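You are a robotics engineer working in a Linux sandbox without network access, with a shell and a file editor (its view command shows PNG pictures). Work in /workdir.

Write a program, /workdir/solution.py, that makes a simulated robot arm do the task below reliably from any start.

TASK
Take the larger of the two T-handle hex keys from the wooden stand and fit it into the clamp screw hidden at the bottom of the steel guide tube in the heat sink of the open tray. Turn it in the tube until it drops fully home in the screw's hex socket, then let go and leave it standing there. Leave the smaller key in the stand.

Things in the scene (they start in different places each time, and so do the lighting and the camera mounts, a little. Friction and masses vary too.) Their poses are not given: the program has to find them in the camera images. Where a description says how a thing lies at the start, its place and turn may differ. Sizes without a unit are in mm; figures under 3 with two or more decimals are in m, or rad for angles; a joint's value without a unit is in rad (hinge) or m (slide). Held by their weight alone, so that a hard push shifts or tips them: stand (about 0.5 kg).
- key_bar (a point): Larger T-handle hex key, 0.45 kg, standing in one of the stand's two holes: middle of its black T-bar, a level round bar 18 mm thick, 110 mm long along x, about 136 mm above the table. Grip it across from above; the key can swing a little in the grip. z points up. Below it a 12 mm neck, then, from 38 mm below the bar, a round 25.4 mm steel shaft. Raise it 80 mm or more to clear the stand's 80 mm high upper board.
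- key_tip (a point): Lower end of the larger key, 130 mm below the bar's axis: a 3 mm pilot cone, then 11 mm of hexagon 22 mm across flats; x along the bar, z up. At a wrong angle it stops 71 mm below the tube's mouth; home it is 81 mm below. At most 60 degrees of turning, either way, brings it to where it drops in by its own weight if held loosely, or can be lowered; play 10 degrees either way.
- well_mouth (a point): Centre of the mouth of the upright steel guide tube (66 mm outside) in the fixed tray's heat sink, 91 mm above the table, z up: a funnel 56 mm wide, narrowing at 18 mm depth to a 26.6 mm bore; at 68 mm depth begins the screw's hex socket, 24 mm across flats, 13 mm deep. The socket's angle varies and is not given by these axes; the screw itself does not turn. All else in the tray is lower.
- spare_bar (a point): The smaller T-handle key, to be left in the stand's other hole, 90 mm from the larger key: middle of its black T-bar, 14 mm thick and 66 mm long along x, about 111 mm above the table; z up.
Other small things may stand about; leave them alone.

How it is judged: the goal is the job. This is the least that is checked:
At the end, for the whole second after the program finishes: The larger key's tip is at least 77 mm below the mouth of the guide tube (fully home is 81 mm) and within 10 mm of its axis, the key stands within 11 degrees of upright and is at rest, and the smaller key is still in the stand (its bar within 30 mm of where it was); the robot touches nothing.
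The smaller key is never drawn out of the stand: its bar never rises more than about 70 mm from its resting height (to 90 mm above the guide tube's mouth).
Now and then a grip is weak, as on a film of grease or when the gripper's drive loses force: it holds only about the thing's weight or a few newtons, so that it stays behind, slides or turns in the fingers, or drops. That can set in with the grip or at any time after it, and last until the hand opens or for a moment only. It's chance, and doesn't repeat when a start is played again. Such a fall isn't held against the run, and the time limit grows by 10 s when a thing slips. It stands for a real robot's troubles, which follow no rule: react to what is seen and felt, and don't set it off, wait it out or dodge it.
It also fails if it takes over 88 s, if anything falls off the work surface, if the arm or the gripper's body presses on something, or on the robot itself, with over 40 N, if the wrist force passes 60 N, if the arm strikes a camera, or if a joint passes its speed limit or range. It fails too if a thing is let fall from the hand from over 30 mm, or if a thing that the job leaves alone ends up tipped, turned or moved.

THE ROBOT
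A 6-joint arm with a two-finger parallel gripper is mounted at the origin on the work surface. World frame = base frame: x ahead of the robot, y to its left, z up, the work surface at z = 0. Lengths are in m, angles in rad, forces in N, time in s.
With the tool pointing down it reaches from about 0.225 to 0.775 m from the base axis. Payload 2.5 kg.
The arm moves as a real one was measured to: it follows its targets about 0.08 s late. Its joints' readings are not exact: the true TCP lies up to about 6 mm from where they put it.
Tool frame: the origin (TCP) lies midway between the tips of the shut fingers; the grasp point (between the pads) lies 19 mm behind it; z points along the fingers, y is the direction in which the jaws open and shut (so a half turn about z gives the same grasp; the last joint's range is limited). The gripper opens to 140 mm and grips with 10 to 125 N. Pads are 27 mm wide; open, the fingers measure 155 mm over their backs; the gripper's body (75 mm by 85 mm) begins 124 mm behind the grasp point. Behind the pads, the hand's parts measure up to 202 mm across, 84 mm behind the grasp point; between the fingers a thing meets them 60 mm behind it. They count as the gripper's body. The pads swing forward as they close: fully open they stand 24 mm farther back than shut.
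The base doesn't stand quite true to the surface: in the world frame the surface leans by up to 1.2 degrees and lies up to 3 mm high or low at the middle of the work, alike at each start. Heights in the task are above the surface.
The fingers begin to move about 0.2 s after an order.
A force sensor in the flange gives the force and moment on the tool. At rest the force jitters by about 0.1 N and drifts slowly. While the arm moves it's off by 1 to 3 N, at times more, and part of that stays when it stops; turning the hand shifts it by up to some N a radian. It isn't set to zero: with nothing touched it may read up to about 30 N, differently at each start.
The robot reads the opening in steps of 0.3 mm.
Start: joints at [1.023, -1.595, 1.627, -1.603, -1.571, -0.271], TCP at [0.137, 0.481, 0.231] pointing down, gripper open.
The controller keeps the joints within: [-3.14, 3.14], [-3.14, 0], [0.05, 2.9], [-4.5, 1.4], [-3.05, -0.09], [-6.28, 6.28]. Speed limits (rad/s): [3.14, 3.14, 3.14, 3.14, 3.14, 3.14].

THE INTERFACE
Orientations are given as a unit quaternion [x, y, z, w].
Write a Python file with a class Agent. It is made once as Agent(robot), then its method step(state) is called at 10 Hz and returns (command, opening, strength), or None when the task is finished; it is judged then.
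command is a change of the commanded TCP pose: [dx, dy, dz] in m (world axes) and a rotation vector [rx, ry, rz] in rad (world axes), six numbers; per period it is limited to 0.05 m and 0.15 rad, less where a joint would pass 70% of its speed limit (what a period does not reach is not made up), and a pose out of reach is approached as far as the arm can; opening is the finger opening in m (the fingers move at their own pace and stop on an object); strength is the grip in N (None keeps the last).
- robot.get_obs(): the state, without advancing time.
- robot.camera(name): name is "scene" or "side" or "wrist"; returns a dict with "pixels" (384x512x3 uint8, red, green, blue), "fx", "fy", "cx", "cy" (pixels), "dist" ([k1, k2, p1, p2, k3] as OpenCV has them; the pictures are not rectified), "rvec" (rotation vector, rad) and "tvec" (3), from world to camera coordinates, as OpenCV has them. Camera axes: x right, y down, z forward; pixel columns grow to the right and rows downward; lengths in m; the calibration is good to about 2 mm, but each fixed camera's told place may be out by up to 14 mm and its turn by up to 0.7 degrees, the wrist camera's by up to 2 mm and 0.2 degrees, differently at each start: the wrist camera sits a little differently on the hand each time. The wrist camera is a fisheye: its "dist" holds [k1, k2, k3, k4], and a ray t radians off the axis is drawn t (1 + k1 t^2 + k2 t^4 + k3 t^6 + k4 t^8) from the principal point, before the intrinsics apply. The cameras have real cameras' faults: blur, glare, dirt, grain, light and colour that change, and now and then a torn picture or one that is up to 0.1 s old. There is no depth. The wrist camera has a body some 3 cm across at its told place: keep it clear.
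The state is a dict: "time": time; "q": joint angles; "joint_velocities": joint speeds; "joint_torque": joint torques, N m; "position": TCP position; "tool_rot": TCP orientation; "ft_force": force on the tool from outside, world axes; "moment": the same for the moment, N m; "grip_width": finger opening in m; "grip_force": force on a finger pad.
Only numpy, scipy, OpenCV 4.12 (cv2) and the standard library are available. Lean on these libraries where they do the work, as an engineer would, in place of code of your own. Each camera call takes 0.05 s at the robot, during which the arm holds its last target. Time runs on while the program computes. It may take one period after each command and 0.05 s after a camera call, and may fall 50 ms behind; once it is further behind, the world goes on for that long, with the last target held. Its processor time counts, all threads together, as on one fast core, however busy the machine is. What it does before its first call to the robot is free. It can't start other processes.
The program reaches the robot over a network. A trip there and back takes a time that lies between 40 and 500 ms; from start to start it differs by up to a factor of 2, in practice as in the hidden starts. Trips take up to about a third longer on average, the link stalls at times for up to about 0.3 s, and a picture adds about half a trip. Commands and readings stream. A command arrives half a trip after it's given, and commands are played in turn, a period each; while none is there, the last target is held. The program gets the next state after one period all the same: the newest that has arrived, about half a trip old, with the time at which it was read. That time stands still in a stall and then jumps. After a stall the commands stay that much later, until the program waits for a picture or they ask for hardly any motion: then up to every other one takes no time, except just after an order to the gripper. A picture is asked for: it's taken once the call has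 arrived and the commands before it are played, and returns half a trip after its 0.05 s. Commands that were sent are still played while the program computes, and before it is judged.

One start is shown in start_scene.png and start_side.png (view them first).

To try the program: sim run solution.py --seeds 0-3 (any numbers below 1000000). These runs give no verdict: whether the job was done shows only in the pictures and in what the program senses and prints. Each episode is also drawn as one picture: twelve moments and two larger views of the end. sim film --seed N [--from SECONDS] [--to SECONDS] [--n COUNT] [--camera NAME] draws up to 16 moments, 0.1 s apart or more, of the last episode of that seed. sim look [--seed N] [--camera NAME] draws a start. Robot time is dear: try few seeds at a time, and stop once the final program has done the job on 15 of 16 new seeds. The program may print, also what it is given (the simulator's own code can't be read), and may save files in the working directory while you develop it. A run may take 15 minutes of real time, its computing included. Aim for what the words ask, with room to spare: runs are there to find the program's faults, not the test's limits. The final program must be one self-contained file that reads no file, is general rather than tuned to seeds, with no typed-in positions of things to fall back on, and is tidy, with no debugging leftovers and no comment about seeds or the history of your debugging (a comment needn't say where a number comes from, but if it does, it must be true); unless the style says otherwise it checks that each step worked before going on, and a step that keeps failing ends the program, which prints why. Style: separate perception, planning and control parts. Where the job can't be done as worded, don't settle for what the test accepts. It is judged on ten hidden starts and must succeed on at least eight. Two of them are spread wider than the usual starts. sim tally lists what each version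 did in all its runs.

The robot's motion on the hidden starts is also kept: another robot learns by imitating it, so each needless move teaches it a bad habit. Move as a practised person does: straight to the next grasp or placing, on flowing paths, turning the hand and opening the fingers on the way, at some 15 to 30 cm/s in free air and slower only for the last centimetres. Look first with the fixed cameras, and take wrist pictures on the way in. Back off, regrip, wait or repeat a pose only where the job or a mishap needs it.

View /workdir/start_scene.png

View /workdir/start_side.png

```bash
cd /workdir; ls -la; sim --help; sim run --help; sim look --help; sim film --help; nproc; python3 -V
```

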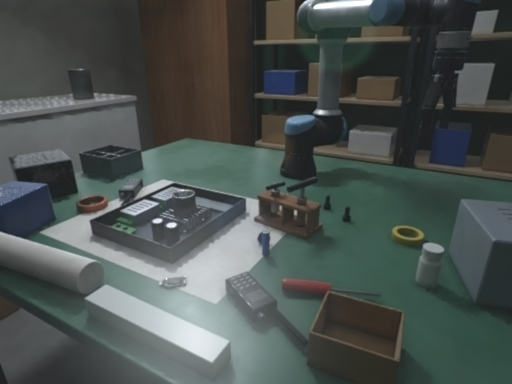

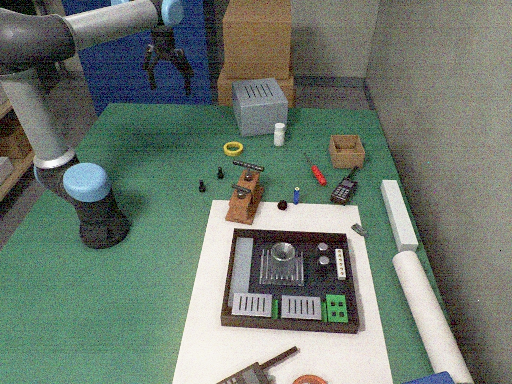

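```text
total 676
drwxr-xr-x  3 agent agent   4096 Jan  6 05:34 .
drwxr-xr-x 23 root  root    4096 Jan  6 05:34 ..
drwxr-xr-x  2 agent agent   4096 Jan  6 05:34 pics
-rw-r--r--  1 agent agent 213669 Jan  1  1970 start_scene.png
-rw-r--r--  1 agent agent 459876 Jan  1  1970 start_side.png
usage: sim [-h] {run,look,film,tally} ...

positional arguments:
  {run,look,film,tally}

options:
  -h, --help            show this help message and exit
usage: sim run [-h] [--seeds SEEDS] [--film] program

positional arguments:
  program

options:
  -h, --help     show this help message and exit
  --seeds SEEDS
  --film
usage: sim look [-h] [--seed SEED] [--camera CAMERA]

options:
  -h, --help       show this help message and exit
  --seed SEED
  --camera CAMERA
usage: sim film [-h] [--seed SEED] [--from START] [--to STOP] [--n N]
                [--camera CAMERA]

options:
  -h, --help       show this help message and exit
  --seed SEED
  --from START
  --to STOP
  --n N
  --camera CAMERA
4
Python 3.13.15
```

```bash
cd /workdir; ls pics; for s in 1 2; do sim look --seed $s; done; sim look --seed 1 --camera wrist; ls pics; sim tally
```

```text
picture: /workdir/pics/look_1.png
picture: /workdir/pics/look_2.png
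picture: /workdir/pics/look_3.png
look_1.png
look_2.png
look_3.png
no runs yet
```

View /workdir/pics/look_1.png

View /workdir/pics/look_2.png

View /workdir/pics/look_3.png

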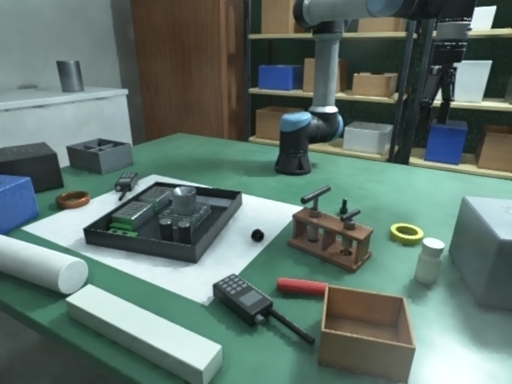

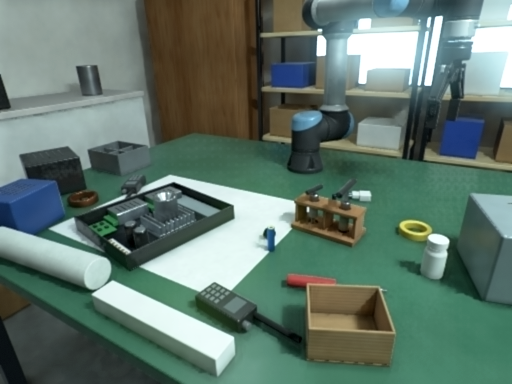

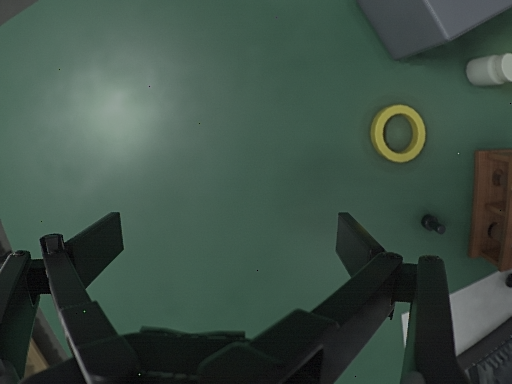

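```bash
cd /workdir; mkdir -p data; cat > probe0.py <<'E'
import numpy as np, pickle, time, os
class Agent:
    def __init__(s, robot): s.r=robot
    def step(s, st):
        d={'st':st}
        for n in ('scene','side','wrist'):
            d[n]=s.r.camera(n); print(n, s.r.get_obs()['time'])
        d['side2']=s.r.camera('side')
        k='%08d'%(abs(hash(tuple(np.round(d['side']['tvec'],6))))%10**8)
        pickle.dump(d,open('data/start_%s.pkl'%k,'wb')); print(k)
        return None
E
time sim run probe0.py --seeds 0-11; ls data; python3 -c "
import pickle,glob
d=pickle.load(open(sorted(glob.glob('data/start*'))[0],'rb'))
print(d['st'])
for n in ('scene','side','wrist'): print({k:v for k,v in d[n].items() if k!='pixels'})"
```

```text
seed 0: ran (2.66 s)
  peaks (forces smoothed over 0.04 s; joint_speed as a share of its limit): {'wrist_N': 0.02, 'joint_speed': 0.0}
  printed:
    scene 0.25
    side 0.5833
    wrist 0.9083
    80451434
seed 1: ran (3.21 s)
  peaks (forces smoothed over 0.04 s; joint_speed as a share of its limit): {'wrist_N': 0.02, 'joint_speed': 0.0}
  printed:
    scene 0.3333
    side 0.8167
    wrist 1.2583
    48937095
seed 2: ran (2.93 s)
  peaks (forces smoothed over 0.04 s; joint_speed as a share of its limit): {'wrist_N': 0.02, 'joint_speed': 0.0}
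  printed:
    scene 0.2833
    side 0.6833
    wrist 1.0917
    15432388
seed 3: ran (2.61 s)
  peaks (forces smoothed over 0.04 s; joint_speed as a share of its limit): {'wrist_N': 0.02, 'joint_speed': 0.0}
  printed:
    scene 0.2333
    side 0.55
    wrist 0.8833
    69052615
seed 4: ran (2.76 s)
  peaks (forces smoothed over 0.04 s; joint_speed as a share of its limit): {'wrist_N': 0.02, 'joint_speed': 0.0}
  printed:
    scene 0.2583
    side 0.625
    wrist 0.9833
    45653542
seed 5: ran (2.88 s)
  peaks (forces smoothed over 0.04 s; joint_speed as a share of its limit): {'wrist_N': 0.02, 'joint_speed': 0.0}
  printed:
    scene 0.2833
    side 0.675
    wrist 1.075
    42640326
seed 6: ran (3.18 s)
  peaks (forces smoothed over 0.04 s; joint_speed as a share of its limit): {'wrist_N': 0.02, 'joint_speed': 0.0}
  printed:
    scene 0.3083
    side 0.75
    wrist 1.3083
    33011842
seed 7: ran (2.83 s)
  peaks (forces smoothed over 0.04 s; joint_speed as a share of its limit): {'wrist_N': 0.02, 'joint_speed': 0.0}
  printed:
    scene 0.275
    side 0.6417
    wrist 1.025
    57374941
seed 8: ran (2.65 s)
  peaks (forces smoothed over 0.04 s; joint_speed as a share of its limit): {'wrist_N': 0.02, 'joint_speed': 0.0}
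  printed:
    scene 0.2583
    side 0.5833
    wrist 0.9167
    39416018
seed 9: ran (2.63 s)
  peaks (forces smoothed over 0.04 s; joint_speed as a share of its limit): {'wrist_N': 0.02, 'joint_speed': 0.0}
  printed:
    scene 0.2417
    side 0.5833
    wrist 0.9083
    77449926
seed 10: ran (3.38 s)
  peaks (forces smoothed over 0.04 s; joint_speed as a share of its limit): {'wrist_N': 0.02, 'joint_speed': 0.0}
  printed:
    scene 0.3333
    side 0.85
    wrist 1.425
    78054590
seed 11: ran (2.55 s)
  peaks (forces smoothed over 0.04 s; joint_speed as a share of its limit): {'wrist_N': 0.02, 'joint_speed': 0.0}
  printed:
    scene 0.2333
    side 0.55
    wrist 0.85
    78292932
12 run
start_15432388.pkl
start_33011842.pkl
start_39416018.pkl
start_42640326.pkl
start_45653542.pkl
start_48937095.pkl
start_57374941.pkl
start_69052615.pkl
start_77449926.pkl
start_78054590.pkl
start_78292932.pkl
start_80451434.pkl
{'time': 0.0, 'q': array([ 1.022736, -1.594488,  1.627212, -1.6035  , -1.570812, -0.271272]), 'joint_velocities': array([-0.00053001, -0.00061115,  0.00074025,  0.00021878,  0.00050009,
       -0.00082877]), 'joint_torque': array([ -0.2931049 , -22.17826229, -23.70073091,  -2.68433583,
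        -0.02589506,  -0.03334822]), 'position': array([0.13661997, 0.48097713, 0.23118718]), 'tool_rot': array([ 7.97893361e-01,  6.02798626e-01, -6.57872211e-06,  1.10194103e-05]), 'ft_force': array([ -0.67387193,  -6.02240259, -24.32013311]), 'moment': array([ 0.18939566,  0.33999978, -0.08873247]), 'grip_force': 0.0, 'grip_width': 0.140112}
{'fx': 340.928, 'fy': 340.928, 'cx': 255.5, 'cy': 191.5, 'dist': array([-0.05,  0.06,  0.  ,  0.  ,  0.  ]), 'rvec': array([ 1.12046433,  1.9474356 , -1.30549371]), 'tvec': array([ 0.19284409, -0.10418692,  1.40553731])}
{'fx': 370.49066666666664, 'fy': 370.3306666666667, 'cx': 255.6653333333333, 'cy': 195.94799999999998, 'dist': array([-7.390e-03, -5.318e-02, -5.800e-04,  2.000e-05,  3.621e-02]), 'rvec': array([ 2.31039975,  0.03906319, -0.01128632]), 'tvec': array([-0.52333596,  0.11429784,  1.17279307])}
{'fx': 335.44000000000005, 'fy': 335.20000000000005, 'cx': 255.5, 'cy': 191.5, 'dist': array([-0.012,  0.   ,  0.   ,  0.   ]), 'rvec': array([-2.91379478,  0.40738628,  0.03993984]), 'tvec': array([-0.01703286,  0.46454335,  0.5579954 ])}

real	0m18.631s
user	0m0.048s
sys	0m0.012s
```

```bash
cd /workdir; i=0; for k in 80451434 48937095 15432388 69052615 45653542 42640326 33011842 57374941 39416018 77449926 78054590 78292932; do mv data/start_$k.pkl data/s$i.pkl; i=$((i+1)); done
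cat > v.py <<'E'
import pickle,numpy as np,cv2
from scipy.spatial.transform import Rotation as R
np.set_printoptions(precision=4,suppress=True)
A=[];B=[]
for i in range(12):
    d=pickle.load(open(f'data/s{i}.pkl','rb'))
    o=[]
    for n in('scene','side','wrist'):
        Rc=R.from_rotvec(d[n]['rvec']).as_matrix(); o.append(-Rc.T@d[n]['tvec'])
    Rt=R.from_quat(d['st']['tool_rot']).as_matrix()
    print(o[0],o[1],Rt.T@(o[2]-d['st']['position']),R.from_matrix(Rt.T@Rc.T).as_rotvec())
    A.append(cv2.resize(d['side']['pixels'][130:350,170:390],None,fx=2,fy=2,interpolation=cv2.INTER_CUBIC))
    B.append(cv2.resize(d['scene']['pixels'][150:290,60:400],None,fx=1.8,fy=1.8,interpolation=cv2.INTER_CUBIC))
print(Rt, Rt.T@Rc.T)
cv2.imwrite('a.png',np.vstack([np.hstack(A[i:i+4]) for i in (0,4,8)])[...,::-1])
cv2.imwrite('b.png',np.vstack([np.hstack(B[i:i+3]) for i in (0,3,6,9)])[...,::-1])
E
python3 v.py
```

View /workdir/a.png

View /workdir/b.png

```text
[1.227  0.5102 0.474 ] [ 0.5458 -0.7946  0.8389] [ 0.0666  0.0172 -0.2228] [-0.1584 -0.1573  1.5661]
[1.2327 0.491  0.428 ] [ 0.5457 -0.781   0.8542] [ 0.0666  0.0172 -0.2228] [-0.1584 -0.1573  1.566 ]
[1.2435 0.5228 0.4516] [ 0.5445 -0.7721  0.8774] [ 0.0666  0.0172 -0.2228] [-0.1584 -0.1573  1.5661]
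[1.2454 0.5091 0.4535] [ 0.5252 -0.7631  0.8435] [ 0.0666  0.0172 -0.2228] [-0.1584 -0.1573  1.5661]
[1.2421 0.5318 0.46  ] [ 0.5612 -0.8109  0.8689] [ 0.0666  0.0172 -0.2228] [-0.1584 -0.1573  1.5661]
[1.237  0.503  0.4565] [ 0.5245 -0.7851  0.8644] [ 0.0666  0.0172 -0.2228] [-0.1584 -0.1574  1.5661]
[1.2305 0.5112 0.4654] [ 0.5428 -0.7865  0.8585] [ 0.0666  0.0172 -0.2228] [-0.1584 -0.1574  1.566 ]
[1.2186 0.4995 0.4301] [ 0.5256 -0.7943  0.8644] [ 0.0666  0.0172 -0.2228] [-0.1584 -0.1573  1.5661]
[1.2644 0.5141 0.4289] [ 0.5586 -0.7972  0.883 ] [ 0.0666  0.0172 -0.2228] [-0.1584 -0.1573  1.566 ]
[1.2293 0.5215 0.4429] [ 0.5576 -0.7754  0.8587] [ 0.0666  0.0172 -0.2228] [-0.1583 -0.1573  1.5661]
[1.2299 0.5223 0.4559] [ 0.5627 -0.7687  0.8829] [ 0.0666  0.0172 -0.2228] [-0.1584 -0.1573  1.5661]
[1.2201 0.5287 0.453 ] [ 0.5559 -0.7973  0.8901] [ 0.0666  0.0172 -0.2228] [-0.1584 -0.1574  1.566 ]
[[ 0.2733  0.9619  0.    ]
 [ 0.9619 -0.2733  0.0001]
 [ 0.0001  0.     -1.    ]] [[-0.0009 -0.9798 -0.1997]
 [ 1.     -0.0011  0.0006]
 [-0.0008 -0.1997  0.9798]]
```

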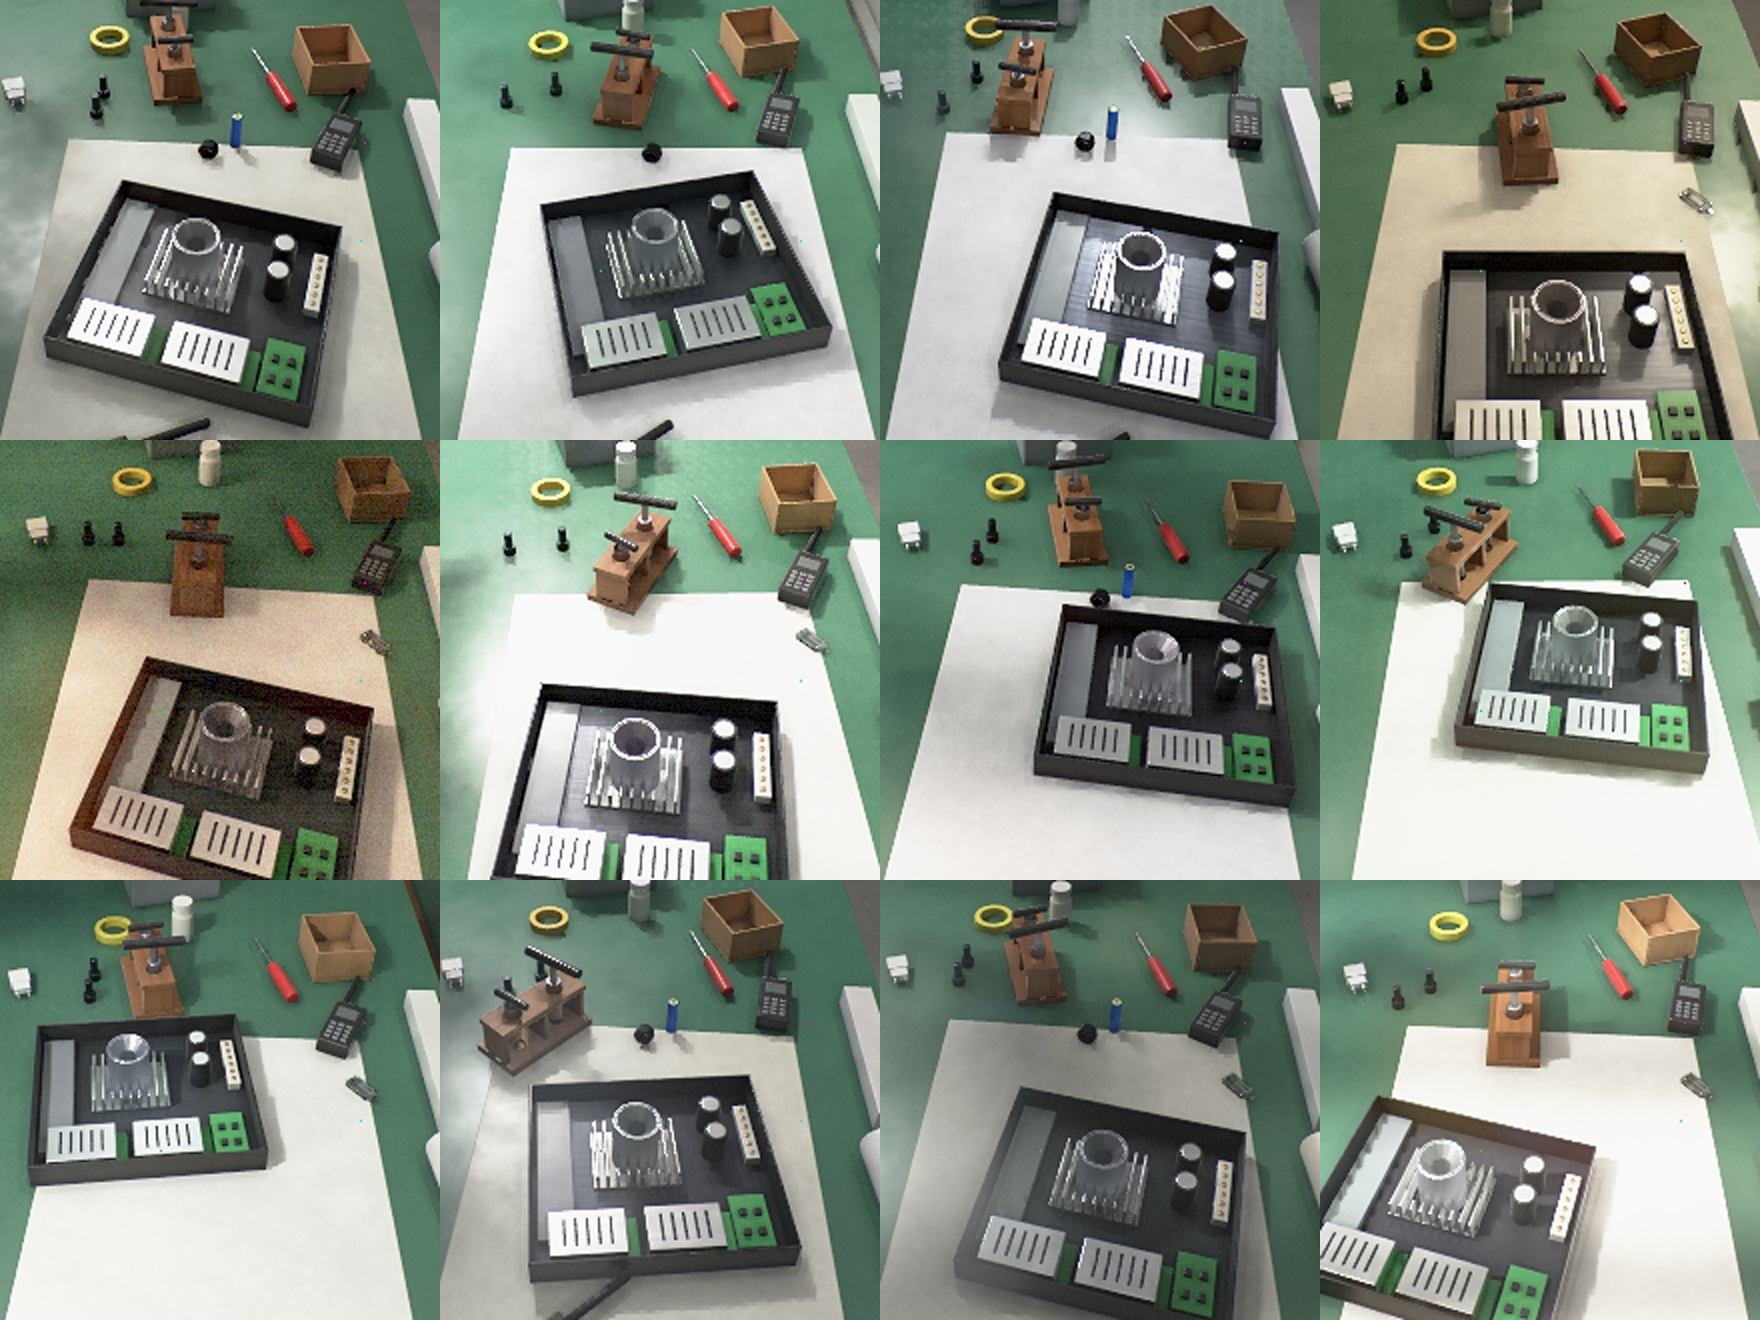

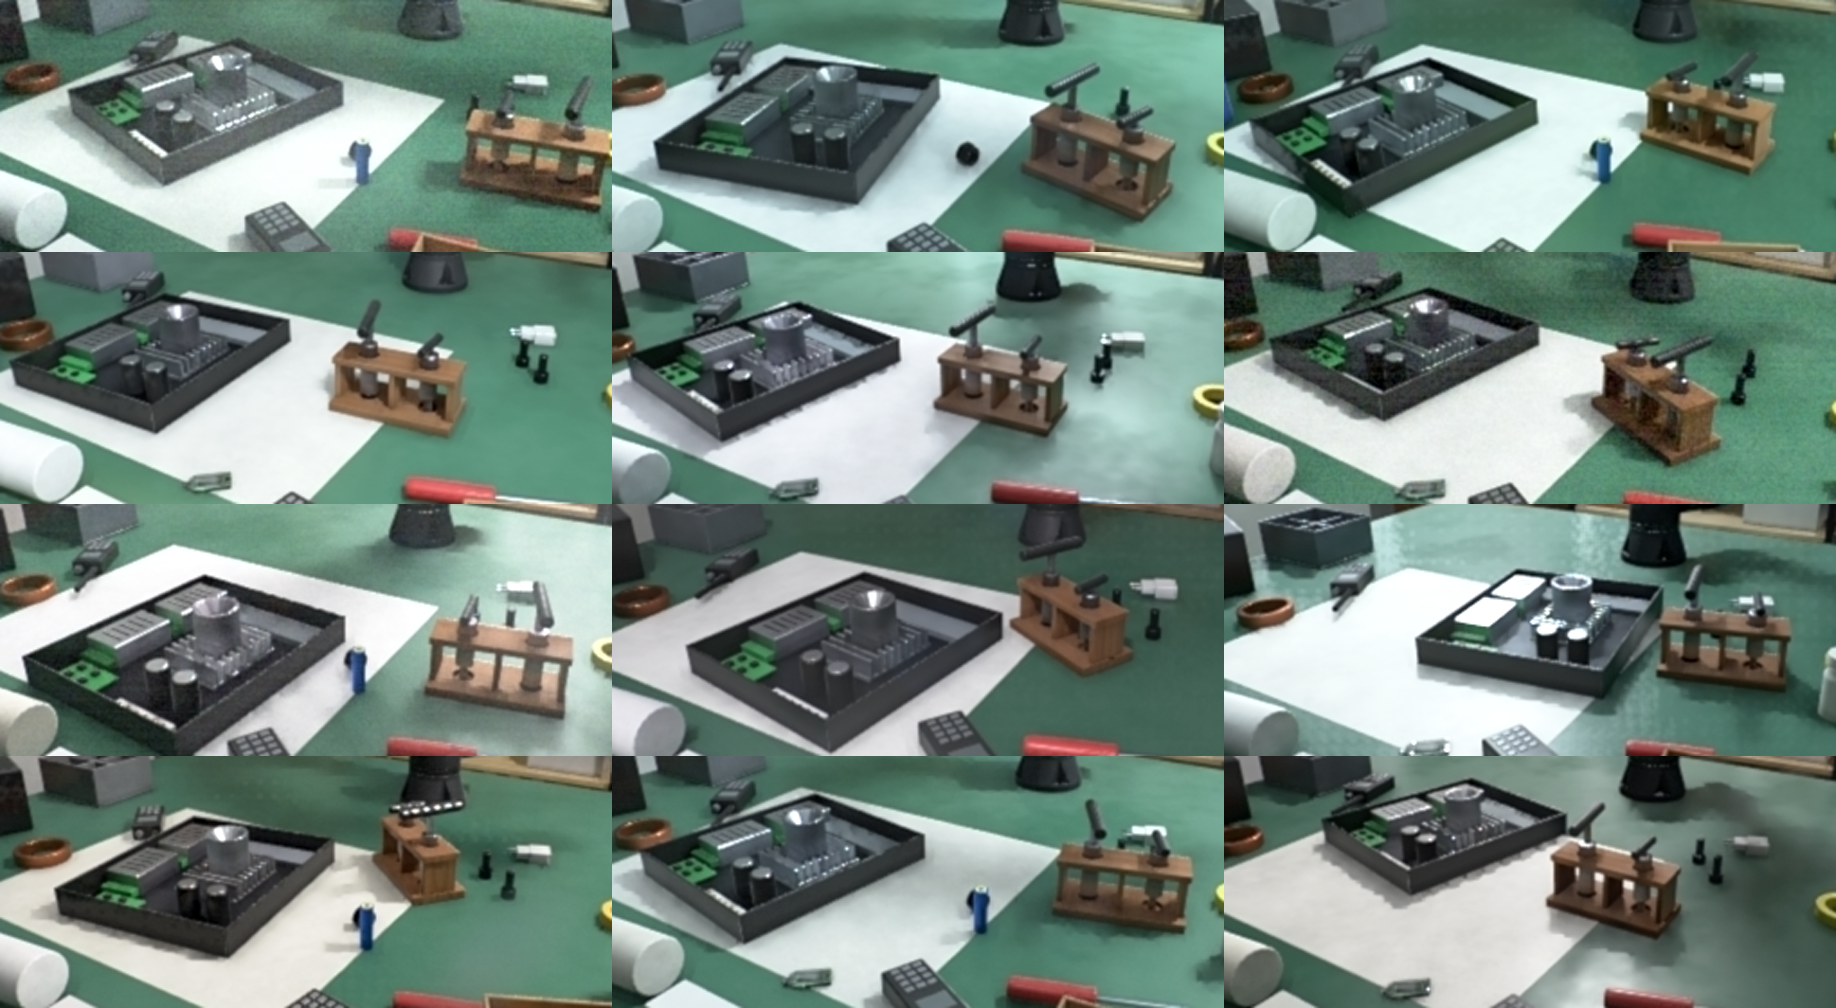

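```bash
cd /workdir; cat > per.py <<'E'
import numpy as np, cv2
from scipy.spatial.transform import Rotation
class View:
    def __init__(self, shot, fisheye):
        self.pixels = shot["pixels"]; self.fisheye=fisheye
        self.rot = Rotation.from_rotvec(shot["rvec"]).as_matrix()
        self.shift = np.asarray(shot["tvec"], float)
        self.eye = -self.rot.T @ self.shift
        self.K = np.array([[shot["fx"], 0, shot["cx"]], [0, shot["fy"], shot["cy"]], [0, 0, 1]])
        self.dist = np.asarray(shot["dist"], float)
    def plan(self, corner, size, cell, z):
        H = np.column_stack([self.rot[:,0]*cell, self.rot[:,1]*cell, self.rot@[corner[0],corner[1],z]+self.shift])
        f = cv2.fisheye.initUndistortRectifyMap if self.fisheye else cv2.initUndistortRectifyMap
        u,v = f(self.K,self.dist,np.linalg.inv(H),np.eye(3),size,cv2.CV_32FC1)
        return cv2.remap(self.pixels,u,v,cv2.INTER_LINEAR)
E
cat > v.py <<'E'
import pickle
from per import *
A=[]
for i in range(12):
    d=pickle.load(open(f'data/s{i}.pkl','rb'))
    v=View(d['side'],False)
    A.append(v.plan((0.15,-0.5),(280,420),0.0025,0.11)[::-1])
cv2.imwrite('a.png',np.vstack([np.hstack(A[i:i+6]) for i in (0,6)])[...,::-1])
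E
python3 v.py
```

View /workdir/a.png

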